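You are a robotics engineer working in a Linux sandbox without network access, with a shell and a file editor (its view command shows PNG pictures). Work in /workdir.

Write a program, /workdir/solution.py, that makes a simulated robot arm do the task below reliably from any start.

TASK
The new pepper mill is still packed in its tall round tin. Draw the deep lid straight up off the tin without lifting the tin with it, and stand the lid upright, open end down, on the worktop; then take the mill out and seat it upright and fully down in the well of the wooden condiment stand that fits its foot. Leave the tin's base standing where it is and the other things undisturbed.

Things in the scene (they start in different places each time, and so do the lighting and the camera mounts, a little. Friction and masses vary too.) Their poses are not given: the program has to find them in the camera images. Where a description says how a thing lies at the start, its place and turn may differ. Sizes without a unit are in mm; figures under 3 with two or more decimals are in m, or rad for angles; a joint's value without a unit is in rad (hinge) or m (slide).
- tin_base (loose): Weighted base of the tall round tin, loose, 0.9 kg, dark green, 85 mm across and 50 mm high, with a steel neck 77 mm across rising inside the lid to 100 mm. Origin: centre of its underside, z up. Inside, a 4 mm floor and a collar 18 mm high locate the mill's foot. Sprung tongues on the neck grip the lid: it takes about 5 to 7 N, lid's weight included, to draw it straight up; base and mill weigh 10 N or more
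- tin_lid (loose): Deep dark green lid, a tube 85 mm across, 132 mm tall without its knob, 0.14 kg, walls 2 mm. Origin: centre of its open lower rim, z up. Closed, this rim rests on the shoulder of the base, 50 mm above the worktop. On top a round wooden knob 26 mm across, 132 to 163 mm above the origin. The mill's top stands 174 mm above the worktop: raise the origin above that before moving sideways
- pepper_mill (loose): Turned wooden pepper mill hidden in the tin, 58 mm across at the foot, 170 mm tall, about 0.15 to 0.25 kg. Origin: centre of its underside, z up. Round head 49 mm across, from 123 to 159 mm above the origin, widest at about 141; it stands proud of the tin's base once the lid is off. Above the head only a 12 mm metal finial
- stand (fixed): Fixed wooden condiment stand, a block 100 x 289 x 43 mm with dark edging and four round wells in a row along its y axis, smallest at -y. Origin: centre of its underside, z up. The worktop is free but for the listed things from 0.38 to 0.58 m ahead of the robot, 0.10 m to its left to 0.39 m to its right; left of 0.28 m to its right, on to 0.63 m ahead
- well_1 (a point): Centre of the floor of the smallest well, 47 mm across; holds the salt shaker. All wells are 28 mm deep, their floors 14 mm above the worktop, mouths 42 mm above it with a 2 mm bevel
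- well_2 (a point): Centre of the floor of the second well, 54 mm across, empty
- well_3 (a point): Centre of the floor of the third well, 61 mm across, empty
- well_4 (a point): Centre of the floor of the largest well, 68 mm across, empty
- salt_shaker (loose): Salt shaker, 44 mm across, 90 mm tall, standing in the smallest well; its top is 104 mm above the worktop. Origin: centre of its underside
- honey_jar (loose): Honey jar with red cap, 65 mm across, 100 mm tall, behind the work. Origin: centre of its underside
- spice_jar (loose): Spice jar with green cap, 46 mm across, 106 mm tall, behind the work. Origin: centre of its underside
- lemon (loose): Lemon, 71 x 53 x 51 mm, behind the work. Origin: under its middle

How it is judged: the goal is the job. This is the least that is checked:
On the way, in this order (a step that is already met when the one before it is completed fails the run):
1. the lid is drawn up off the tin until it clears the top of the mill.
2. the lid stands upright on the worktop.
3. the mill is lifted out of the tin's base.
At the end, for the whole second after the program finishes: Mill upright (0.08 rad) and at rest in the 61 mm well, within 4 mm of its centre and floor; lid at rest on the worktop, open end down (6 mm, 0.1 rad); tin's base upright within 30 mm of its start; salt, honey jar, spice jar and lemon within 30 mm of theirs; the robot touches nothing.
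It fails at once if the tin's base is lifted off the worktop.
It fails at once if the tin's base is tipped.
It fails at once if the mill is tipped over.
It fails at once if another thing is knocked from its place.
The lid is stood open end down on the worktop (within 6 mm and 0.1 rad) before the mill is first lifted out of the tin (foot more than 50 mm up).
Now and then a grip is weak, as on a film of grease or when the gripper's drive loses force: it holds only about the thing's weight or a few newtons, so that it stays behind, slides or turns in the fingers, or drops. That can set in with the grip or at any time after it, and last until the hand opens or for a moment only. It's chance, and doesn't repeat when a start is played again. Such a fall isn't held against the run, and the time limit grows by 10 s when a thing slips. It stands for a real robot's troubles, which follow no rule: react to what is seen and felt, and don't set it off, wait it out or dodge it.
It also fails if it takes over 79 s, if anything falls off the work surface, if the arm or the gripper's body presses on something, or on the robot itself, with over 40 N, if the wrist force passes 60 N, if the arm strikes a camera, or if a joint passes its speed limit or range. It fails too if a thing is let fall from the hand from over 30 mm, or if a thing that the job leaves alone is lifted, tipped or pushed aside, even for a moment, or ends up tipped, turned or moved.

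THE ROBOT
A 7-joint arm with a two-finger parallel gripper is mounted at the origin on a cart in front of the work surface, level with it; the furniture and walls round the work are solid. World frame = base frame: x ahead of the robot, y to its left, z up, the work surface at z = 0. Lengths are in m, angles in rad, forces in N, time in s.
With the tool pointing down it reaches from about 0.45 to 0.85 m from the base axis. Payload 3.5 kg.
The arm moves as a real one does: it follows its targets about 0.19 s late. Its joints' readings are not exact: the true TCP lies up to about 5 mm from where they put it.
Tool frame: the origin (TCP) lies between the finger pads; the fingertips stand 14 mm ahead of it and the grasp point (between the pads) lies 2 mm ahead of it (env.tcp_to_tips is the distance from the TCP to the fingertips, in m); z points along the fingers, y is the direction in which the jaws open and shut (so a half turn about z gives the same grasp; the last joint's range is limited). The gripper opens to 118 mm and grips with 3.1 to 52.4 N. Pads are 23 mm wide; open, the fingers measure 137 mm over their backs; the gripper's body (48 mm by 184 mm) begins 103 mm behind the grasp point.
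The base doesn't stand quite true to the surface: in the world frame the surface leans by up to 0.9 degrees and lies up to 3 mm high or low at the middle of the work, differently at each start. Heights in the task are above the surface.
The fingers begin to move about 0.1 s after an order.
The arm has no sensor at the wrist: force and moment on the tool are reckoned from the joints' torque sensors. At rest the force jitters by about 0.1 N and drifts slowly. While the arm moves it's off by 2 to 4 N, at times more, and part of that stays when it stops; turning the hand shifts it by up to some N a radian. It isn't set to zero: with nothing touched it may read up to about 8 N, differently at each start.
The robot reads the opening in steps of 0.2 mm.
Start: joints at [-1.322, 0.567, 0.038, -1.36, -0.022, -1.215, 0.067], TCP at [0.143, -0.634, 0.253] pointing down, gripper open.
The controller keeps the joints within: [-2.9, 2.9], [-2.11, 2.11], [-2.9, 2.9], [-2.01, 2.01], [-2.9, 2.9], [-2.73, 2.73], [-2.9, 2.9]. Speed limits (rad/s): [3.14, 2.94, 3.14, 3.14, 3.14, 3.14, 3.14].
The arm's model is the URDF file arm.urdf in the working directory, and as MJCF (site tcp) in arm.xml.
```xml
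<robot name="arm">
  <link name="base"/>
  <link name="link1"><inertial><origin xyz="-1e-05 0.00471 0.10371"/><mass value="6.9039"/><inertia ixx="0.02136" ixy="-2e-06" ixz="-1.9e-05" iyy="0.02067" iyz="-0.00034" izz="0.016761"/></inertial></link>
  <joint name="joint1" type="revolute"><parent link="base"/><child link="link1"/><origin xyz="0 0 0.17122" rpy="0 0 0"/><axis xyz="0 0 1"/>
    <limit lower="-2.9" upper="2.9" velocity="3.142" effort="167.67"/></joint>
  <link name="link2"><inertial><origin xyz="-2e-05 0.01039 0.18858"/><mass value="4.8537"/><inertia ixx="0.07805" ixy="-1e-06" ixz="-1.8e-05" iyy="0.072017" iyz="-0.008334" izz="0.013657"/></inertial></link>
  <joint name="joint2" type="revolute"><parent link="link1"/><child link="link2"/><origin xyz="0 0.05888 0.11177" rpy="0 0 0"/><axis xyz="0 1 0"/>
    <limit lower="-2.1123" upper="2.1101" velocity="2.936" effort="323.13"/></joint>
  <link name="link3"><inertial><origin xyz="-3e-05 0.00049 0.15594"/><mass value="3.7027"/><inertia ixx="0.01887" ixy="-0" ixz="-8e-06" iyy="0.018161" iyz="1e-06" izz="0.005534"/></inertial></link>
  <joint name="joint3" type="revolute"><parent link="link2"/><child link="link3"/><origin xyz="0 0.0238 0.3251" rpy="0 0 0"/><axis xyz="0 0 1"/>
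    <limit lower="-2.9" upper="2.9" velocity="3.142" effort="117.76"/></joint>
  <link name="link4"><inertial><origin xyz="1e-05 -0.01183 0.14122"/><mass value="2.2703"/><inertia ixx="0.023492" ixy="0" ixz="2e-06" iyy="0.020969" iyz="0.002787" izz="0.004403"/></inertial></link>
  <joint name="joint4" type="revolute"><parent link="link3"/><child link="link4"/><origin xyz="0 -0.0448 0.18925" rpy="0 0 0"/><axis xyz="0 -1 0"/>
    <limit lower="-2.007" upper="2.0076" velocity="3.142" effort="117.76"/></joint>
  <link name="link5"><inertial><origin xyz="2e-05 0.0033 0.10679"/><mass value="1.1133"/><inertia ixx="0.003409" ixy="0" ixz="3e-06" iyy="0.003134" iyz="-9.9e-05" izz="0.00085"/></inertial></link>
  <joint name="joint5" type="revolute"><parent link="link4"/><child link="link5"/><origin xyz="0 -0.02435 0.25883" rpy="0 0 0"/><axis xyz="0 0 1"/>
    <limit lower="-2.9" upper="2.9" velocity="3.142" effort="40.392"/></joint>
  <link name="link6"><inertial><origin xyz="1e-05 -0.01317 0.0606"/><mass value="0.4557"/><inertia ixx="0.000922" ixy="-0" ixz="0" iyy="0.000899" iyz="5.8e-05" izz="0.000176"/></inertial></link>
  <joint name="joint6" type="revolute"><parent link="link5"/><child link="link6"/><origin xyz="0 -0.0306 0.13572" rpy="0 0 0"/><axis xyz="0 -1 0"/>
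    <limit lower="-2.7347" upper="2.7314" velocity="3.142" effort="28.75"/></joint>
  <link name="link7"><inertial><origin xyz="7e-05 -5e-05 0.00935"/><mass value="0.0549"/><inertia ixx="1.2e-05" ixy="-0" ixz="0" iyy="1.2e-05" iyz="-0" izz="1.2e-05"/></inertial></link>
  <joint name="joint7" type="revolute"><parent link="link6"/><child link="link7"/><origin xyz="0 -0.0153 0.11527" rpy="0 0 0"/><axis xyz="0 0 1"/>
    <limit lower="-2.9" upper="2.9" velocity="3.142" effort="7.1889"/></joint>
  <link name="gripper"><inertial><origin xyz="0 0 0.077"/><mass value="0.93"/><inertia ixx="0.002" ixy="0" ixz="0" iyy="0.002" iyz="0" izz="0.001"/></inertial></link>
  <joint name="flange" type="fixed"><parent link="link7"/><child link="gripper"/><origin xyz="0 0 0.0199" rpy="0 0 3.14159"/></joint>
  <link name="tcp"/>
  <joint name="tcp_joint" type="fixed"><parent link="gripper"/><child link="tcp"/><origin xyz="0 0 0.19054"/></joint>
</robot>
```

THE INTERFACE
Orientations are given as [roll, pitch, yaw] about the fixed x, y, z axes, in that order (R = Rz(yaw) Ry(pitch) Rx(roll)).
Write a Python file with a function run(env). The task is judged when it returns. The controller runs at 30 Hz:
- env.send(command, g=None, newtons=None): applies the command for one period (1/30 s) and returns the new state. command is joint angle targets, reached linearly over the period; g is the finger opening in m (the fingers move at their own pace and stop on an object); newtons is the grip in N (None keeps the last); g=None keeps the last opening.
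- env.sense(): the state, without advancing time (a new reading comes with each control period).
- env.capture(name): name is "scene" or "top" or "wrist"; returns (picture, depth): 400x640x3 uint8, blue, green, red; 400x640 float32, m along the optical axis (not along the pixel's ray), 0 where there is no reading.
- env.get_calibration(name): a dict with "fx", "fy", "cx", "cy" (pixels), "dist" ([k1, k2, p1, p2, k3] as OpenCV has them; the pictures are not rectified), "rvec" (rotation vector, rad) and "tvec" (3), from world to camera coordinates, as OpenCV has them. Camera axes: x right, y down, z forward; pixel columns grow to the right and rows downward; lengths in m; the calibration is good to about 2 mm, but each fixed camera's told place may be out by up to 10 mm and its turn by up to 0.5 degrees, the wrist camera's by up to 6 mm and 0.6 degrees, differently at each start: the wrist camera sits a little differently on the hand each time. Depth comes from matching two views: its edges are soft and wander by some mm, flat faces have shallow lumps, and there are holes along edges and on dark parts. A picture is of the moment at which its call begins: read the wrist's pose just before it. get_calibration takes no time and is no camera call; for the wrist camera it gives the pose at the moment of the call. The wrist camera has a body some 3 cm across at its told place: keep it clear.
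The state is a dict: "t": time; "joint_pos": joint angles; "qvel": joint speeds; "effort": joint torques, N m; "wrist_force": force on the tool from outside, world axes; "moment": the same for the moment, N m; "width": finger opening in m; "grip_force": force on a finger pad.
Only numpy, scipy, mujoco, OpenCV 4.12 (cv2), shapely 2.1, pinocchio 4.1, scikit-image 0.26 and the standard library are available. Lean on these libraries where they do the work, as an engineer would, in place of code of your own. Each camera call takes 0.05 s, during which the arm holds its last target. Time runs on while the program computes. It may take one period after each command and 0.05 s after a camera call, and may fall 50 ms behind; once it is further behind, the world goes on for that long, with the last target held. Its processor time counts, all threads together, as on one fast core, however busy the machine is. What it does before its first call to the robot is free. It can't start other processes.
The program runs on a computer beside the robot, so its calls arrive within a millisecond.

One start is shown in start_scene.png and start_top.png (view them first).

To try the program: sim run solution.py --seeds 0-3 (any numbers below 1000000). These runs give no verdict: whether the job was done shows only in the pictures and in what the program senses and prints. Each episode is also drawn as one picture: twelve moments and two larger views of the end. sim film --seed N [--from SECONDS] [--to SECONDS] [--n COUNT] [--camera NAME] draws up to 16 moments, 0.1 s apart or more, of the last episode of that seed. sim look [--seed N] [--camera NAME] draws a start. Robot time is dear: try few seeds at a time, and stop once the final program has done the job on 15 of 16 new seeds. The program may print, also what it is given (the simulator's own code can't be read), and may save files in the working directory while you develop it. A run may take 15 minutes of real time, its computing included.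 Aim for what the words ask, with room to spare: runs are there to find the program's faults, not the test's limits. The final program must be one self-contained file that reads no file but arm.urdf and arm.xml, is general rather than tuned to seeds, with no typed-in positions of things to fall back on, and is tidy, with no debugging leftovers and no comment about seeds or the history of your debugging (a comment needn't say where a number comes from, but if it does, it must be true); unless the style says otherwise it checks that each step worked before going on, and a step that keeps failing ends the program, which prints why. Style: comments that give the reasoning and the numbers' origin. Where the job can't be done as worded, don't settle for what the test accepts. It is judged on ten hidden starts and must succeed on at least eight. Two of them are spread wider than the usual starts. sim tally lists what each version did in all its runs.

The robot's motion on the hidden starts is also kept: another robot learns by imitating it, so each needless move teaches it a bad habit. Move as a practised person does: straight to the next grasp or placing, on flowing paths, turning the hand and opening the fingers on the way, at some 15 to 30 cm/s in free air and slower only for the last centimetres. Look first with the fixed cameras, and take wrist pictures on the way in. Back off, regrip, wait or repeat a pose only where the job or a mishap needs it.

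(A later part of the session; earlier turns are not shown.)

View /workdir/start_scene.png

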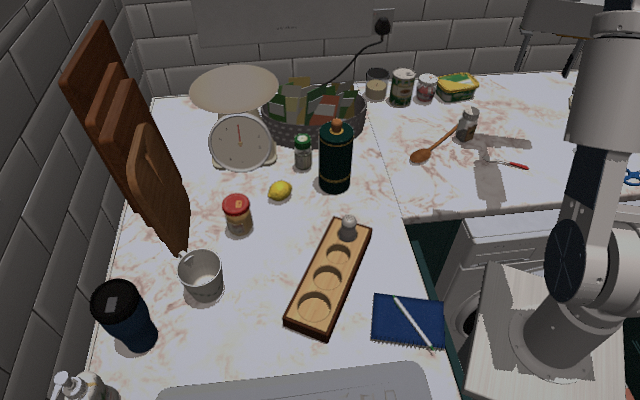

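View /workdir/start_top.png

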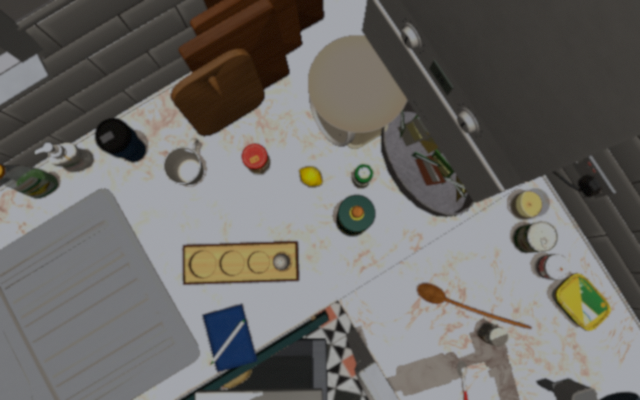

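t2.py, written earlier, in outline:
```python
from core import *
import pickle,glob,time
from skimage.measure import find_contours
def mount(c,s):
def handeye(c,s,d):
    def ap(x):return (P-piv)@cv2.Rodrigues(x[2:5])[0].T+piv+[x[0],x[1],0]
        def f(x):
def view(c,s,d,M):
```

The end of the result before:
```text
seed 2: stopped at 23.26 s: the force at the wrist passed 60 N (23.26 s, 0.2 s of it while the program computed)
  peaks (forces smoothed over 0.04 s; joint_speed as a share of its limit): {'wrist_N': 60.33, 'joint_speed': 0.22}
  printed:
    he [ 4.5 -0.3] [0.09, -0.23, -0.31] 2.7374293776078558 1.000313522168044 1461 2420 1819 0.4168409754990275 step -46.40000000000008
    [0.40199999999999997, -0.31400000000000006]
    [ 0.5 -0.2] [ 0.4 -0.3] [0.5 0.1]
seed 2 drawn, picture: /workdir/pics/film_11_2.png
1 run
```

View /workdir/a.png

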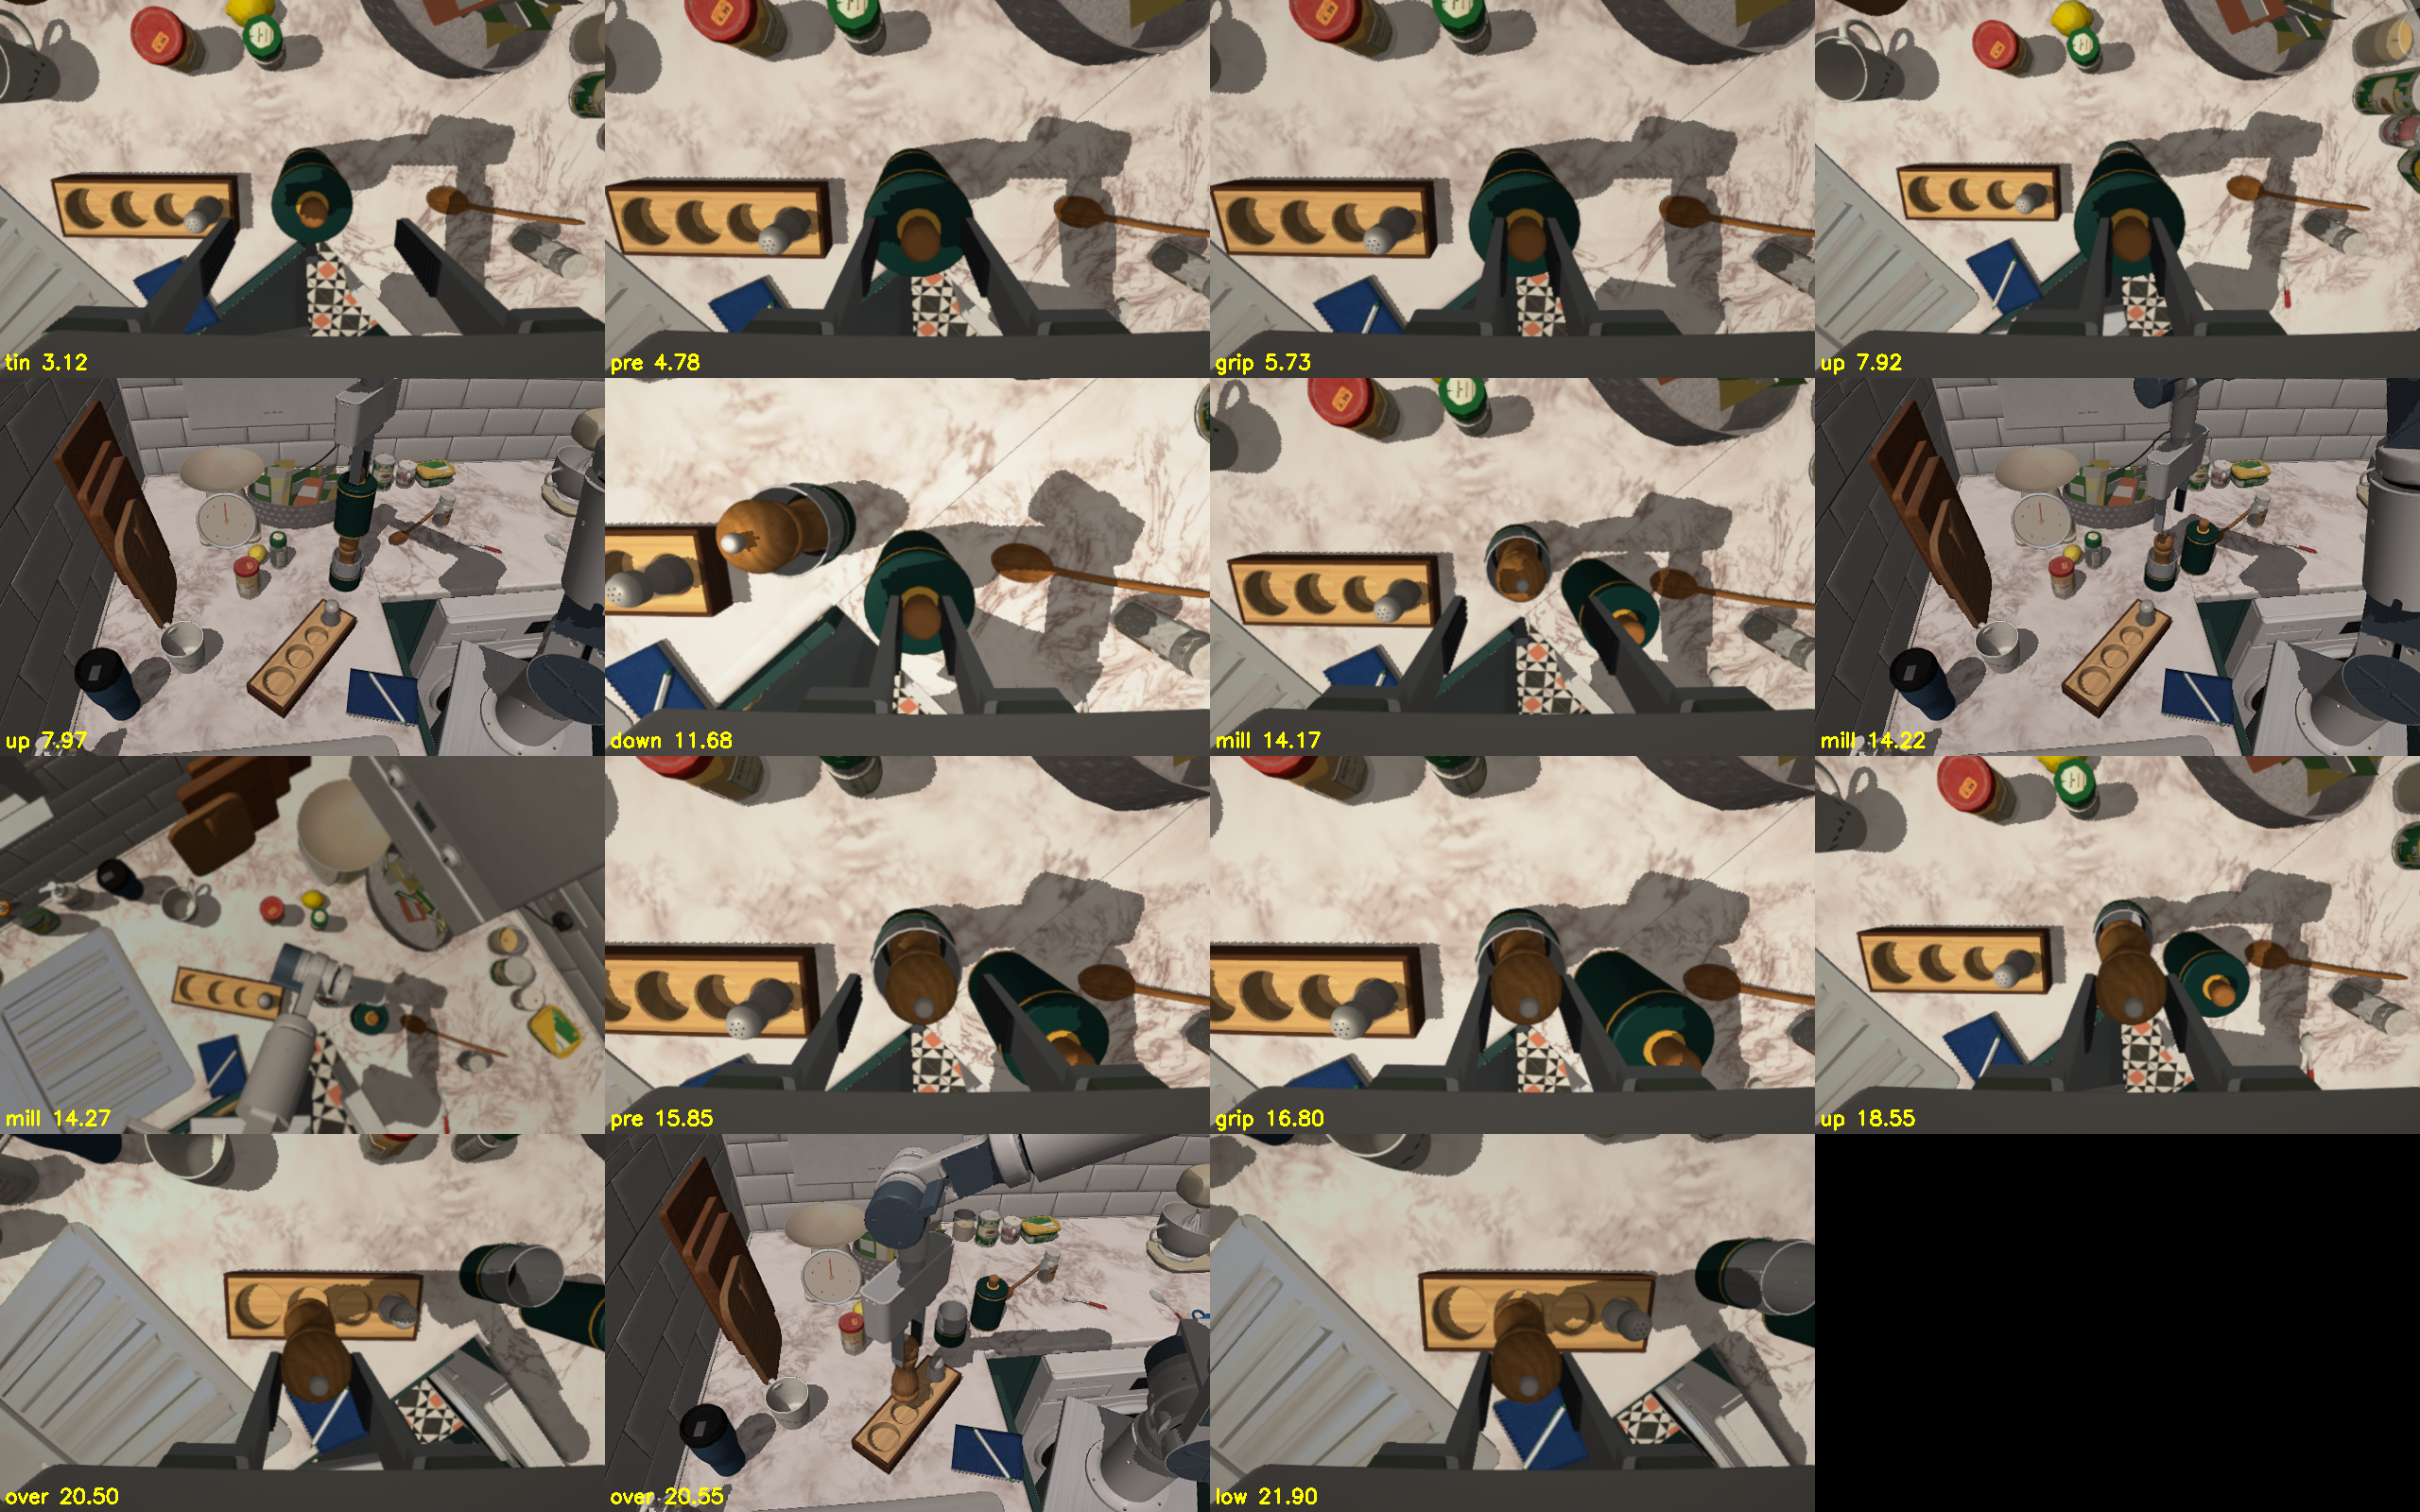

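```bash
cd /workdir; cat > t3.py <<'E'
from t2 import *
L,S,M,t,w,pl=pickle.load(open(sorted(glob.glob('d/f*.pkl'))[-1],'rb'))
print(t*1e3,w*1e3)
for i,(s,q,g) in enumerate(S):
    if s['t']>4.4 and (i%4==0 or s['t']>22.6 or 11<s['t']<11.7 or 4.8<s['t']<5.4):
        p,R=k.fk(s['joint_pos']);pq,_=k.fk(q);print('%.2f'%s['t'],p*1e3,(pq-p)*1e3,s['wrist_force'],(s['moment']*10),'%.1f %.1f'%(s['width']*1e3,s['grip_force']))
I=np.full((3,900,400,3),255,np.uint8)
for tag,n,s,c,im,d in L:
    if n!='wrist' or tag=='start':continue
    o,D,P,pl2,h=view(c,s,d,M);p,R=k.fk(s['joint_pos'])
    if tag=='down':
        Q=P[(h>.145)&(h<.16)&(np.linalg.norm(P[...,:2]-t,axis=-1)<.03)];print(Q.mean(0))
        r=np.linalg.norm(P[...,:2]-t,axis=-1);b=(r<.05)&(d>0);I[0,(880-h[b]*4000).astype(int).clip(0,899),(r[b]*4000).astype(int)]=0
    if tag in('low','over'):
        r=np.linalg.norm(P[...,:2]-p[:2],axis=-1);b=(r<.05)&(d>0)&(abs(((P-p)@R)[...,1])<.02);I[1,(880-(P[b][:,2]-p[2]+.143)*4000).astype(int).clip(0,899),(r[b]*4000).astype(int)]=0
    if tag=='pre' and s['t']<6:
        r=np.linalg.norm(P[...,:2]-t,axis=-1);b=(r<.05)&(d>0);I[2,(880-h[b]*4000).astype(int).clip(0,899),(r[b]*4000).astype(int)]=0
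    if tag in('low','over'):
        ax=np.array([.21,.978]);print(tag,np.degrees(pl2[:2]),[circ((o,D,P,pl2,h),w+ax*y,r,.042,.028,1)*1e3 for y,r in((-.066,.027),(0,.0305),(.0735,.034))])
for g in range(0,900,40):I[:,g,:,1]=200
for g in range(0,400,40):I[:,:,g,1]=200
cv2.imwrite('a.png',np.hstack(I))
E
python t3.py
```

View /workdir/a.png

```text
[ 472.6 -217.3] [474.7  70.8]
4.52 [ 473.  -217.5  197. ] [-0.2  0.  -1.8] [-0.4  1.2 -1.4] [ 0.3 -0.4 -0.6] 60.0 0.0
4.65 [ 473.  -217.5  195.9] [-0.2  0.  -0.7] [ 0.4  0.2 -1.4] [ 0.8 -0.   0.2] 60.0 0.0
4.78 [ 472.9 -217.5  195.6] [-0.1  0.  -0.3] [ 1.   0.3 -1.7] [1.1 0.  0.6] 60.0 0.0
4.87 [ 472.9 -217.5  195.5] [-0.1  0.  -0.2] [ 1.2  0.3 -1.6] [0.9 0.2 0.8] 60.0 0.0
4.90 [ 472.9 -217.5  195.4] [-0.1  0.  -0.2] [ 1.2  0.2 -1.6] [1.  0.2 0.9] 60.0 0.0
4.93 [ 472.9 -217.5  195.4] [-0.1  0.  -0.2] [ 1.1  0.2 -1.5] [1.  0.1 0.7] 60.0 0.0
4.97 [ 472.9 -217.5  195.3] [-0.1  0.  -0.1] [ 1.2  0.1 -1.5] [1.  0.2 0.8] 57.5 0.0
5.00 [ 472.8 -217.5  195.3] [-0.   0.  -0.1] [ 1.2  0.5 -1.8] [1.  0.1 0.7] 52.2 0.0
5.03 [ 472.8 -217.5  195.3] [-0.   0.  -0.1] [ 1.1  0.6 -2. ] [1.1 0.1 0.8] 45.6 0.0
5.07 [ 472.8 -217.5  195.3] [ 0. -0. -0.] [ 1.   0.3 -1.8] [1.1 0.1 0.7] 38.6 0.0
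5.10 [ 472.8 -217.5  195.3] [ 0.  0. -0.] [ 1.2  0.3 -1.9] [1.2 0.1 0.8] 31.2 0.0
5.13 [ 472.8 -217.4  195.2] [ 0.  -0.1  0. ] [ 1.8  0.4 -2.3] [ 2.1 -0.8  0.7] 25.4 25.0
5.17 [ 472.8 -217.4  195.2] [ 0.  -0.1 -0. ] [ 1.3  0.1 -1.8] [1.5 0.1 0.9] 25.4 24.9
5.20 [ 472.8 -217.3  195.2] [ 0.  -0.1  0.1] [ 1.1  0.3 -1. ] [ 1.8 -0.2  0.7] 25.4 24.9
5.23 [ 472.8 -217.4  195.2] [ 0.  -0.1  0. ] [ 1.1  0.3 -0.6] [ 2.1 -0.4  0.7] 25.4 24.9
5.27 [ 472.8 -217.4  195.2] [ 0.  -0.1  0. ] [ 1.2  0.3 -0.8] [ 2.3 -0.5  0.6] 25.4 24.9
5.30 [ 472.7 -217.4  195.2] [ 0.1 -0.1  0. ] [ 1.1  0.7 -0.7] [ 2.3 -0.7  0.4] 25.4 24.9
5.33 [ 472.7 -217.3  195.2] [ 0.1 -0.1  0. ] [ 1.1  0.6 -0.5] [ 2.4 -0.8  0.5] 25.4 24.9
5.37 [ 472.7 -217.4  195.2] [ 0.1 -0.1  0. ] [ 0.9  0.9 -0.2] [ 2.5 -1.   0.2] 25.4 24.9
5.50 [ 472.7 -217.3  195.2] [ 0.1 -0.2  0.1] [0.7 0.3 0.8] [ 1.3 -1.2  0.2] 25.4 24.9
5.63 [ 472.6 -217.3  195.1] [ 0.2 -0.2  0.1] [0.8 0.6 1.5] [ 2.  -2.   0.1] 25.4 24.9
5.82 [ 472.6 -217.3  195.2] [ 0.2 -0.2  0.1] [1.2 0.6 3. ] [ 2.1 -2.6 -0. ] 25.4 24.9
5.95 [ 472.6 -217.3  195.1] [ 0.2 -0.2  1.1] [1.2 0.8 3.3] [ 2.2 -3.  -0. ] 25.4 24.9
6.08 [ 472.6 -217.3  195.2] [ 0.3 -0.2  5. ] [1.4 0.9 3. ] [ 2.1 -3.2 -0.1] 25.4 24.9
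6.22 [ 471.7 -217.   195.4] [ 1.1 -0.5 13. ] [ 2.2 -0.6 -4.7] [ 0.3 -2.6  0.9] 25.4 24.9
6.35 [ 471.3 -216.9  202.1] [ 1.7 -0.8 18.7] [ 0.3 -0.9 -7.5] [ 2.8 -4.2 -0.4] 25.4 24.9
6.48 [ 472.1 -217.2  215.5] [ 1.  -0.6 21.5] [-0.4 -0.  -7.6] [ 3.  -2.6 -0.6] 25.4 24.9
6.62 [ 472.6 -217.4  231.6] [ 0.6 -0.5 24. ] [-0.5  0.3 -7.6] [ 3.  -1.7 -0.5] 25.4 24.9
6.75 [ 473.  -217.6  249.5] [ 0.3 -0.4 25.4] [ 0.5  0.2 -5.1] [ 2.5 -0.6  0.3] 25.4 24.9
6.88 [ 473.1 -217.6  268.4] [ 0.4 -0.5 25.1] [ 1.1  0.7 -5.5] [ 2.7 -0.4  0.6] 25.4 24.9
7.02 [ 473.2 -217.7  286.9] [ 0.4 -0.6 22.7] [-0.4 -0.6 -5.4] [ 3.4 -1.1 -0.2] 25.4 24.9
7.15 [ 473.2 -217.7  303.7] [ 0.4 -0.6 18.4] [ 0.2  0.3 -4.8] [ 2.6 -0.6  0.1] 25.4 24.9
7.28 [ 473.6 -217.7  317.1] [ 0.1 -0.7 13.1] [-0.5 -0.2 -4.5] [ 2.5 -0.9 -0.3] 25.4 24.9
7.42 [ 473.9 -217.7  326.5] [-0.1 -0.6  7.8] [ 0.2  0.3 -4.9] [ 2.6 -0.8  0. ] 25.4 24.9
7.55 [ 473.8 -218.   331.9] [-0.1 -0.4  3.3] [-1.5 -0.7 -4.9] [ 2.9 -1.4 -0.9] 25.4 24.9
7.68 [ 473.9 -218.1  334.1] [-0.1 -0.3  1.1] [-0.5 -0.5 -6.1] [ 3.7 -1.2 -0.3] 25.4 24.9
7.82 [ 473.9 -218.1  334.7] [-0.1 -0.3  0.5] [-0.5  0.4 -6.5] [ 3.6 -1.3 -0.5] 25.4 24.9
8.05 [ 474.1 -218.1  335. ] [-0.3 -0.3  0.2] [ 0.1  0.  -5.9] [ 3.2 -1.   0. ] 25.4 24.9
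8.18 [ 474.1 -218.2  335.1] [-2.5 -3.9  0.2] [-0.2 -0.1 -5.6] [ 3.1 -1.  -0.1] 25.4 24.9
8.32 [ 473.3 -219.6  335.1] [ -9.7 -15.6   0.1] [ 1.1  0.8 -5.9] [ 4.2 -1.1  0.5] 25.4 24.9
8.45 [ 466.8 -231.4  336.1] [-17.6 -25.2  -0.9] [ 1.4  1.6 -4.7] [ 2.5 -0.6  0.5] 25.4 24.9
8.58 [ 455.  -251.8  337.7] [-23.6 -28.5  -2.5] [ 0.1  1.5 -6. ] [ 3.  -1.2 -0.4] 25.4 24.9
8.72 [ 439.6 -274.2  338.8] [-24.5 -25.5  -3.5] [ 0.6 -0.  -4.9] [ 2.4 -0.7  0.4] 25.4 24.9
8.85 [ 422.7 -294.2  338.7] [-17.8 -16.7  -3.5] [-0.3  0.9 -3.5] [ 0.5 -0.1 -0.3] 25.4 24.9
8.98 [ 410.1 -307.   337.9] [-8.1 -7.  -4.7] [ 0.3  0.3 -3.2] [0.8 0.6 0.4] 25.4 24.9
9.12 [ 403.7 -313.1  334.8] [ -1.7  -0.9 -10. ] [ 0.4  0.6 -3.4] [1.  0.  0.2] 25.4 24.9
9.25 [ 400.7 -315.5  328.9] [  1.3   1.5 -20.5] [ 0.6  0.2 -4.4] [1.7 0.2 0.5] 25.4 24.9
9.38 [ 401.3 -315.   315.8] [  0.7   1.  -31. ] [-1.8  0.5 -3.9] [ 2.2 -1.5 -1.5] 25.4 24.9
9.52 [ 401.7 -314.8  294.1] [  0.3   0.8 -37.8] [-0.1 -0.4 -3.4] [ 1.9 -0.4  0.1] 25.4 24.9
9.65 [ 401.8 -315.1  267.9] [  0.2   1.1 -41.4] [ 0.5 -0.1 -2.6] [ 1.1 -0.1  0.4] 25.4 24.9
9.78 [ 401.8 -315.2  239.2] [  0.2   1.2 -40.3] [-0.1  1.  -3.4] [ 1.  -0.5 -0.3] 25.4 24.9
9.92 [ 401.7 -315.3  211.5] [  0.3   1.3 -34.5] [-0.9  0.  -4.3] [ 1.9 -0.8 -0.7] 25.4 24.9
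10.05 [ 401.9 -314.7  187.9] [  0.1   0.7 -25.2] [ 0.3  0.2 -4.5] [ 1.9 -0.2  0.3] 25.4 24.9
10.18 [ 402.7 -314.2  170.6] [ -0.7   0.2 -14.5] [-0.6 -0.4 -4.2] [ 2.  -1.  -0.4] 25.4 24.9
10.32 [ 401.4 -315.   160.6] [ 0.6  1.  -5.6] [ 0.5 -0.  -4.5] [ 1.8 -0.1  0.4] 25.4 24.9
10.45 [ 401.6 -314.2  156.5] [ 0.4  0.2 -1.6] [ 0.1 -0.1 -4.2] [ 2.1 -0.5  0.2] 25.4 24.9
10.58 [ 401.7 -313.6  155.4] [ 0.3 -0.4 -1.3] [-0.5 -0.8 -3.9] [ 2.2 -0.8 -0.3] 25.4 24.9
10.72 [ 401.7 -313.6  154.4] [ 0.3 -0.4 -2.2] [ 1.   0.7 -3.8] [ 1.4 -0.1  0.6] 25.4 24.9
10.85 [ 401.8 -313.8  152.7] [ 0.2 -0.2 -3.2] [-0.6 -1.1 -3.8] [ 2.3 -0.8 -0.3] 25.4 24.9
10.98 [ 402.  -314.   150.3] [ 0.  -0.  -3.4] [ 0.2 -1.1 -3.7] [ 2.1 -0.3  0.4] 25.4 24.9
11.02 [ 402.  -314.   149.7] [-0.   0.  -3.4] [-0.  -1.3 -3.3] [ 2.  -0.4  0.3] 25.4 24.9
11.05 [ 402. -314.  149.] [-0.  -0.  -3.2] [ 0.2  0.  -3.8] [ 1.8 -0.4  0.2] 25.4 24.9
11.08 [ 402.1 -314.   148.4] [-0.1  0.  -3.1] [ 0.6  0.1 -3.4] [ 1.5 -0.1  0.4] 25.4 24.9
11.12 [ 402.1 -314.1  147.8] [-0.1  0.1 -2.9] [-0.1  0.5 -2.8] [ 0.8 -0.3 -0.1] 25.4 24.9
11.15 [ 402.1 -314.1  147.3] [-0.1  0.1 -2.6] [-0.   1.2 -3.7] [ 1.  -0.5 -0.4] 25.4 24.9
11.18 [ 402.1 -314.1  146.7] [-0.1  0.1 -2.3] [ 0.1  0.3 -3.5] [ 1.4 -0.4 -0.1] 25.4 24.9
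11.22 [ 402.1 -314.1  146.2] [-0.1  0.1 -2. ] [-0.3  0.4 -2.9] [ 1.  -0.4 -0.2] 25.4 24.9
11.25 [ 402.1 -314.   145.7] [-0.1  0.  -1.6] [-1.   0.3 -3. ] [ 0.9 -0.6 -0.7] 25.4 24.9
11.28 [ 402.1 -314.   145.4] [-0.1  0.  -1.3] [-0.4  0.9 -2. ] [ 0.1 -0.2 -0.5] 25.4 24.9
11.32 [ 402.1 -314.   145. ] [-0.1 -0.  -1. ] [-0.5 -0.7 -2.5] [ 1.1 -0.4 -0.3] 25.4 24.9
11.35 [ 402.  -314.   144.7] [ 0.  -0.  -0.7] [-0.2 -0.3 -3.1] [ 1.5 -0.4 -0. ] 25.4 24.9
11.38 [ 401.9 -313.9  144.5] [ 0.1 -0.1 -0.5] [-0.7 -0.6 -3.1] [ 1.4 -0.6 -0.4] 25.4 24.9
11.42 [ 402.  -313.9  144.3] [ 0.  -0.1 -0.3] [-0.6 -0.3 -2.7] [ 1.1 -0.5 -0.4] 25.4 24.9
11.45 [ 401.9 -313.9  144.2] [ 0.1 -0.1 -0.2] [-1.1 -0.6 -3.1] [ 1.3 -0.8 -0.7] 25.4 24.9
11.48 [ 401.9 -313.9  144.1] [ 0.1 -0.1 -0.1] [-0.6 -0.8 -3. ] [ 1.6 -0.6 -0.3] 25.4 24.9
11.52 [ 401.8 -313.9  144. ] [ 0.2 -0.1 -0. ] [-0.5 -0.7 -3.4] [ 1.7 -0.6 -0.2] 25.4 24.9
11.55 [ 401.8 -313.8  144. ] [ 0.2 -0.2 -0. ] [-0.7 -0.7 -3.3] [ 1.7 -0.7 -0.4] 25.4 24.9
11.58 [ 401.8 -313.8  144. ] [ 0.2 -0.2  0. ] [-0.7 -0.6 -3.2] [ 1.8 -0.7 -0.4] 25.4 24.9
11.62 [ 401.8 -313.8  144. ] [ 0.2 -0.2  0. ] [-0.8 -0.4 -2.9] [ 1.7 -0.7 -0.5] 25.4 24.9
11.65 [ 401.7 -313.8  144. ] [ 0.3 -0.2  0. ] [-0.7 -0.6 -2.8] [ 1.8 -0.7 -0.3] 25.4 24.9
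11.68 [ 401.7 -313.9  144. ] [ 0.3 -0.1  0. ] [-0.6 -0.8 -2.7] [ 1.9 -0.6 -0.3] 25.4 24.9
11.83 [ 401.7 -313.9  144. ] [ 0.3 -0.1  0.1] [-0.2 -0.7 -1.6] [ 1.5 -0.3  0. ] 25.4 24.9
11.97 [ 401.7 -313.8  143.9] [ 0.3 -0.2  0.1] [ 0.  -0.6 -1.7] [ 1.5 -0.3  0.2] 46.9 0.0
12.10 [ 401.7 -313.8  143.9] [ 0.3 -0.2  0.1] [ 0.3 -0.8 -1.9] [ 1.6 -0.3  0.4] 77.0 0.0
12.23 [ 401.7 -313.8  143.8] [ 0.3 -0.2  0.2] [ 0.3 -0.7 -1.9] [ 1.7 -0.3  0.4] 84.6 0.0
12.37 [ 401.7 -313.8  143.8] [ 0.3 -0.2  0.2] [ 0.3 -0.7 -1.9] [ 1.6 -0.3  0.5] 85.0 0.0
12.50 [ 401.7 -313.8  143.8] [ 0.3 -0.2  5.1] [ 0.4 -0.8 -2. ] [ 1.7 -0.3  0.4] 85.0 0.0
12.63 [ 401.  -313.1  144.8] [ 1.  -0.9 20.1] [-1.1 -1.1 -3.1] [ 2.1 -0.6 -0.3] 85.0 0.0
12.77 [ 401.2 -312.4  158. ] [ 0.8 -1.6 29.9] [-0.2  0.3 -4.6] [ 2.9 -1.1 -0.2] 85.0 0.0
12.90 [ 402.6 -313.   179.5] [-0.4 -0.8 28.9] [-0.1 -0.3 -4. ] [ 3.1 -0.9  0. ] 85.0 0.0
13.03 [ 403.1 -312.9  199.7] [ 3.5  4.  19.1] [-0.1  0.8 -5.3] [ 3.5 -1.1 -0.2] 85.0 0.0
13.17 [ 406.3 -309.7  213. ] [12.2 14.4  7. ] [-1.  -0.4 -2.4] [ 2.1 -0.9 -0.6] 85.0 0.0
13.30 [ 414.2 -300.8  217.8] [21.3 26.9  2.2] [-1.2 -1.4 -3.1] [ 2.3 -0.7 -0.3] 85.0 0.0
13.43 [ 428.8 -282.8  218.8] [23.7 32.9  1.2] [-1.8 -1.5 -3. ] [ 2.5 -1.2 -0.9] 85.0 0.0
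13.57 [ 445.2 -260.8  219.4] [20.  30.8  0.6] [-0.4 -0.7 -4.2] [ 3.5 -1.3 -0.2] 85.0 0.0
13.70 [ 458.9 -240.3  220. ] [12.5 21.   0. ] [-1.1 -1.5 -3.4] [ 3.5 -1.6 -0.6] 85.0 0.0
13.83 [ 467.4 -226.5  220.4] [ 5.2  9.2 -0.4] [ 0.1 -0.6 -4.1] [ 3.8 -1.2  0.1] 85.0 0.0
13.97 [ 470.9 -220.4  220.6] [ 1.7  3.1 -0.6] [-0.9  0.6 -4.1] [ 3.  -1.5 -0.9] 85.0 0.0
14.10 [ 471.9 -218.6  220.6] [ 0.7  1.3 -0.6] [-0.4 -0.3 -3.4] [ 2.7 -1.  -0.3] 85.0 0.0
14.38 [ 472.5 -217.6  220.5] [ 0.1  0.4 -0.7] [-0.1 -0.  -3.1] [ 2.2 -0.7 -0.1] 85.0 0.0
14.52 [ 472.6 -217.5  220.5] [-0.   0.2 -3.4] [ 0.1 -0.1 -3.3] [ 2.4 -0.7  0.1] 85.0 0.0
14.65 [ 472.8 -217.3  219.9] [ -0.2   0.  -10.9] [ 0.2 -0.1 -2.6] [2.4 0.2 0.6] 85.0 0.0
14.78 [ 475.1 -218.1  213.7] [ -2.5   0.8 -18.1] [-1.5 -0.4 -2. ] [ 1.8 -1.3 -1.2] 85.0 0.0
14.92 [ 473.8 -217.6  200.4] [ -1.2   0.3 -21.3] [-1.  -0.  -1.7] [ 1.3 -0.7 -0.7] 85.0 0.0
15.05 [ 473.2 -217.4  184.5] [ -0.6   0.1 -21.9] [ 0.4  1.7 -1.8] [ 0.6 -0.2 -0.1] 85.0 0.0
15.18 [ 472.9 -217.3  168.2] [ -0.3   0.  -19. ] [-1.2 -0.2 -0.7] [ 0.5 -0.6 -0.8] 85.0 0.0
15.32 [ 473.8 -216.1  154.1] [ -1.3  -1.2 -13. ] [-0.8  1.2 -1.3] [ 0.6 -0.8 -1. ] 85.0 0.0
15.45 [ 473.6 -216.   144.5] [-1.  -1.3 -6.1] [-1.1  0.1 -1.4] [ 0.7 -0.6 -0.8] 85.0 0.0
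15.58 [ 472.8 -216.9  140. ] [-0.2 -0.4 -1.8] [-0.9  0.7 -2.3] [ 1.2 -0.8 -0.8] 85.0 0.0
15.72 [ 472.5 -216.8  138.7] [ 0.1 -0.5 -0.4] [-0.3 -0.3 -2.7] [ 2.  -0.7 -0.2] 85.0 0.0
15.85 [ 472.2 -216.9  138.3] [ 0.4 -0.4 -0.1] [-0.7  1.1 -2.4] [ 1.3 -0.8 -0.7] 85.0 0.0
16.03 [ 471.9 -217.   138.1] [ 0.6 -0.3  0.2] [-0.8  1.1 -1.2] [ 0.3 -0.6 -0.8] 82.3 0.0
16.17 [ 471.9 -217.   137.9] [ 0.7 -0.3  0.3] [-0.5  1.  -1.4] [ 0.5 -0.4 -0.6] 56.2 0.0
16.30 [ 471.8 -217.1  137.9] [ 0.8 -0.2  0.3] [ 0.   0.6 -0.9] [ 0.6 -0.5 -0.3] 47.3 30.0
16.43 [ 471.8 -217.1  137.9] [ 0.7 -0.2  0.3] [ 0.   0.5 -1.3] [ 0.5 -0.6 -0.3] 47.3 30.0
16.57 [ 471.8 -217.1  137.9] [ 0.7 -0.2  0.3] [ 0.1  0.6 -1.3] [ 0.4 -0.4 -0.2] 47.3 30.0
16.70 [ 471.8 -217.   137.9] [ 0.8 -0.2  0.3] [ 0.1  0.6 -1.4] [ 0.4 -0.5 -0.3] 47.3 30.0
16.88 [ 471.8 -217.   137.9] [ 0.7 -0.2  0.3] [ 0.   0.4 -1.4] [ 0.4 -0.5 -0.2] 47.3 30.0
17.02 [ 471.8 -217.1  137.9] [ 0.7 -0.2  2. ] [ 0.1  0.4 -1.5] [ 0.5 -0.4 -0.2] 47.3 30.0
17.15 [ 472.  -217.1  138. ] [ 0.6 -0.2  8.6] [-0.9  0.6 -5. ] [ 1.9 -0.5 -0.6] 47.3 30.0
17.28 [ 472.  -216.4  141.7] [ 0.6 -0.9 17.7] [-0.   0.4 -6.4] [ 2.9 -0.3  0.1] 47.3 30.0
17.42 [ 472.8 -215.9  154.1] [-0.2 -1.3 23.2] [-0.2 -0.2 -7.7] [ 4.1 -1.4 -0.1] 47.3 30.0
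17.55 [ 473.  -216.6  171.6] [-0.5 -0.7 26.6] [-1.3 -0.4 -6.6] [ 3.3 -1.3 -0.8] 47.3 30.0
17.68 [ 473.1 -216.9  191.4] [-0.6 -0.3 27.8] [ 0.1  0.5 -6.4] [ 2.8 -0.7 -0.1] 47.3 30.0
17.82 [ 473.2 -217.1  211.7] [-0.7 -0.2 25.4] [ 0.3  0.3 -6.4] [ 3.  -0.7 -0. ] 47.3 30.0
17.95 [ 473.3 -217.1  230.3] [-0.7 -0.2 19.6] [-0.4 -0.3 -5.5] [ 2.8 -0.9 -0.1] 47.3 30.0
18.08 [ 473.1 -217.1  244.6] [-0.6 -0.2 12. ] [-0.5  0.9 -4.9] [ 2.  -0.8 -0.6] 47.3 30.0
18.22 [ 472.9 -217.2  253.1] [-0.3 -0.1  5.2] [ 0.1 -0.  -5. ] [ 2.4 -0.6  0.1] 47.3 30.0
18.35 [ 472.7 -217.2  256.6] [-0.1 -0.   1.7] [-0.2  1.  -5.7] [ 2.4 -0.8 -0.4] 47.3 30.0
18.48 [ 472.5 -217.2  257.5] [ 0.1 -0.   0.7] [-0.9  0.7 -5.8] [ 2.4 -1.  -0.8] 47.3 30.0
18.67 [ 472.5 -217.3  257.9] [0.1 0.2 0.3] [-0.3  0.4 -6.3] [ 2.9 -1.  -0.3] 47.3 30.0
18.80 [ 472.7 -217.   258.2] [1.3 4.4 0.1] [-0.4  1.1 -6. ] [ 2.3 -0.8 -0.5] 47.3 30.0
18.93 [ 473.5 -215.8  258.8] [ 4.4 17.3 -0.6] [-0.2 -1.  -5.4] [ 1.5 -0.2  0.1] 47.3 30.0
19.07 [ 478.5 -205.2  260.5] [ 5.6 32.5 -2.2] [-0.5 -1.8 -5.3] [ 2.1 -1.2 -0.2] 47.3 30.0
19.20 [ 483.2 -181.7  260.1] [ 7.2 45.2 -1.9] [-0.9 -1.4 -4.9] [ 1.7 -0.5 -0.3] 47.3 30.0
19.33 [ 488.8 -149.2  260.1] [ 5.6 56.  -1.9] [-1.1 -2.4 -6.1] [ 3.1 -1.  -0.4] 47.3 30.0
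19.47 [ 493.9 -109.1  260.2] [ 0.7 61.3 -2. ] [ 0.  -0.5 -5.2] [ 2.2 -0.9 -0.1] 47.3 30.0
19.60 [495.6 -65.  260.3] [-4.7 59.5 -2.1] [ 0.9 -0.7 -4.5] [ 2.2 -0.5  0.7] 47.3 30.0
19.73 [493.5 -22.2 260.4] [-8.3 51.4 -2.2] [ 0.7 -1.1 -6.1] [ 3.9 -0.8  0.8] 47.3 30.0
19.87 [488.6  14.7 260.4] [-9.  38.7 -2.2] [-0.4 -0.2 -5. ] [ 3.1 -0.8 -0. ] 47.3 30.0
20.00 [483.   42.4 260.5] [-7.1 24.1 -2.3] [-0.1  0.3 -6. ] [ 3.8 -0.6  0.1] 47.3 30.0
20.13 [478.8  60.4 260.2] [-4.1 10.2 -2. ] [-0.1 -0.2 -5.8] [ 3.6 -0.6  0.2] 47.3 30.0
20.27 [476.4  69.8 259.2] [-1.7  1.1 -1. ] [-0.3  0.4 -5.9] [ 3.8 -0.5  0. ] 47.3 30.0
20.40 [475.5  69.9 259.2] [-0.9  1.  -1. ] [ 0.3 -0.5 -5.8] [ 2.9 -0.4  0.3] 47.3 30.0
20.63 [474.5  70.2 259.3] [ 0.1  0.6 -1.1] [ 0.5 -0.4 -5.7] [ 2.8 -0.5  0.5] 47.3 30.0
20.77 [474.3  70.5 259.3] [ 0.4  0.3 -3.2] [ 0.4 -0.4 -5.7] [ 2.7 -0.4  0.4] 47.3 30.0
20.90 [475.4  70.8 258. ] [-0.7  0.  -9.7] [-0.3 -0.1 -3.8] [ 2.  -1.  -0.4] 47.3 30.0
21.03 [475.3  70.9 250.9] [ -0.7  -0.1 -15.6] [ 0.5  1.  -5. ] [ 1.8 -0.2  0.2] 47.3 30.0
21.17 [475.1  71.2 239.3] [ -0.4  -0.3 -19. ] [-1.6  0.2 -4.1] [ 1.6 -1.  -1.3] 47.3 30.0
21.30 [474.8  70.9 225.2] [ -0.2  -0.1 -17.8] [ 0.8 -0.2 -5.8] [ 2.6 -0.3  0.7] 47.3 30.0
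21.43 [474.5  70.8 211.8] [  0.2   0.  -12.2] [-0.1  0.3 -4.9] [ 1.6 -0.4 -0.1] 47.3 30.0
21.57 [474.1  70.7 202.3] [ 0.5  0.1 -4.9] [ 0.2 -0.3 -5.2] [ 2.  -0.5  0.2] 47.3 30.0
21.70 [472.9  70.5 197.6] [ 1.7  0.3 -0.2] [ 0.2  0.3 -4. ] [ 1.  -0.1  0. ] 47.3 30.0
21.83 [472.2  70.5 196.4] [2.5 0.4 1. ] [ 0.5 -0.4 -5. ] [ 2.1 -0.3  0.5] 47.3 30.0
22.02 [472.2  70.3 196.3] [2.4 0.5 1.1] [ 0.9 -1.8 -4.9] [2.6 0.2 1.2] 47.3 30.0
22.15 [473.6  70.6 197. ] [1.1 0.3 0. ] [-0.3  0.8 -4.4] [ 1.3 -0.6 -0.5] 47.3 30.0
22.28 [474.2  70.7 196.9] [ 0.5  0.2 -1.1] [ 0.1  1.1 -4.1] [ 1.1 -0.2 -0.1] 47.3 30.0
22.42 [474.5  70.8 196. ] [ 0.1  0.1 -2.6] [-0.5 -0.9 -5. ] [ 2.5 -0.6 -0.1] 47.3 30.0
22.55 [475.   70.9 194.2] [-0.4 -0.1 -4.4] [-0.2 -1.  -5.2] [ 2.6 -0.6  0.1] 47.3 30.0
22.62 [475.3  71.  192.9] [-0.6 -0.1 -5.2] [-1.  -0.4 -5.4] [ 2.6 -1.  -0.7] 47.3 30.0
22.65 [475.5  71.  192.1] [-0.8 -0.2 -5.6] [-1.3  0.3 -4.4] [ 1.5 -0.9 -1. ] 47.3 30.0
22.68 [475.6  71.  191.3] [-0.9 -0.2 -6.1] [-0.3  0.4 -4.1] [ 1.4 -0.4 -0.3] 47.3 30.0
22.72 [475.8  71.1 190.4] [-1.1 -0.3 -6.4] [-0.1 -0.3 -3.3] [ 1.  -0.2 -0. ] 47.3 30.0
22.75 [475.9  71.2 189.5] [-1.3 -0.3 -6.8] [-0.1 -0.9 -3.2] [ 1.1 -0.1  0.1] 47.3 30.0
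22.78 [476.1  71.2 188.5] [-1.4 -0.3 -7.2] [-0.8  0.9 -4.2] [ 1.2 -0.6 -0.7] 47.3 30.0
22.82 [476.3  71.3 187.4] [-1.6 -0.4 -7.5] [-0.5  1.1 -3.8] [ 0.8 -0.5 -0.7] 47.3 30.0
22.85 [476.4  71.3 186.3] [-1.8 -0.4 -7.8] [-0.7  0.6 -5.2] [ 2.  -0.8 -0.6] 47.3 30.0
22.88 [476.6  71.4 185.1] [-1.9 -0.5 -8. ] [ 0.1 -0.1 -4.5] [ 1.8 -0.3  0. ] 47.3 30.0
22.92 [476.7  71.4 183.9] [-2.1 -0.5 -8.3] [-0.1  0.5 -3.3] [ 0.6 -0.2 -0.2] 47.3 30.0
22.95 [476.9  71.5 182.7] [-2.2 -0.6 -8.5] [ 0.2  0.4 -4. ] [ 1.2 -0.2  0. ] 47.3 30.0
22.98 [477.   71.5 181.4] [-2.4 -0.6 -8.7] [-0.4  0.2 -4.5] [ 1.6 -0.5 -0.4] 47.3 30.0
23.02 [477.2  71.6 180. ] [-2.5 -0.7 -8.8] [-0.2  0.3 -3.5] [ 0.9 -0.2 -0.2] 47.3 30.0
23.05 [477.3  71.6 178.7] [-2.6 -0.7 -8.8] [-1.2 -0.3 -3.4] [ 1.6 -1.3 -1. ] 47.3 30.0
23.08 [477.1  71.2 177.6] [-2.4 -0.4 -9.2] [-4.5 -0.9 31.1] [2.5 5.5 0.3] 47.3 30.0
23.12 [476.7  70.1 176.8] [-2.1  0.7 -9.8] [-7.1 -4.9 38.1] [-5.8  9.1 -0.3] 47.3 30.0
23.15 [476.6  68.9 176.2] [ -1.9   2.  -10.5] [-8.1 -6.4 43.4] [-12.2  12.3  -0.4] 47.1 30.0
23.18 [476.4  67.6 175.6] [ -1.7   3.2 -11.2] [-9.2 -7.4 48.3] [-19.5  16.4  -0.4] 47.1 30.0
23.22 [476.1  66.3 174.8] [ -1.5   4.5 -11.8] [-11.6 -10.3  55.3] [-27.7  20.7  -1.1] 47.1 30.0
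23.25 [475.9  65.1 174. ] [ -1.2   5.8 -12.1] [-12.6 -11.7  58.9] [-33.2  23.4  -1.4] 47.1 30.0
[ 0.5 -0.2  0.1]
over [-0.6  0.3] [array([460.8,   4.6,  26.3,  41.8,   0.7]), array([475.4,  69. ,  29.1,  41.8,   1. ]), array([488.9, 140.9,  33.9,  41.8,   0.7])]
low [-0.6  0.3] [array([461.4,   4.8,  26.5,  41.8,   0.5]), array([475.1,  69.4,  29.5,  41.8,   1.3]), array([489.3, 141.5,  34.1,  41.8,   0.6])]
```

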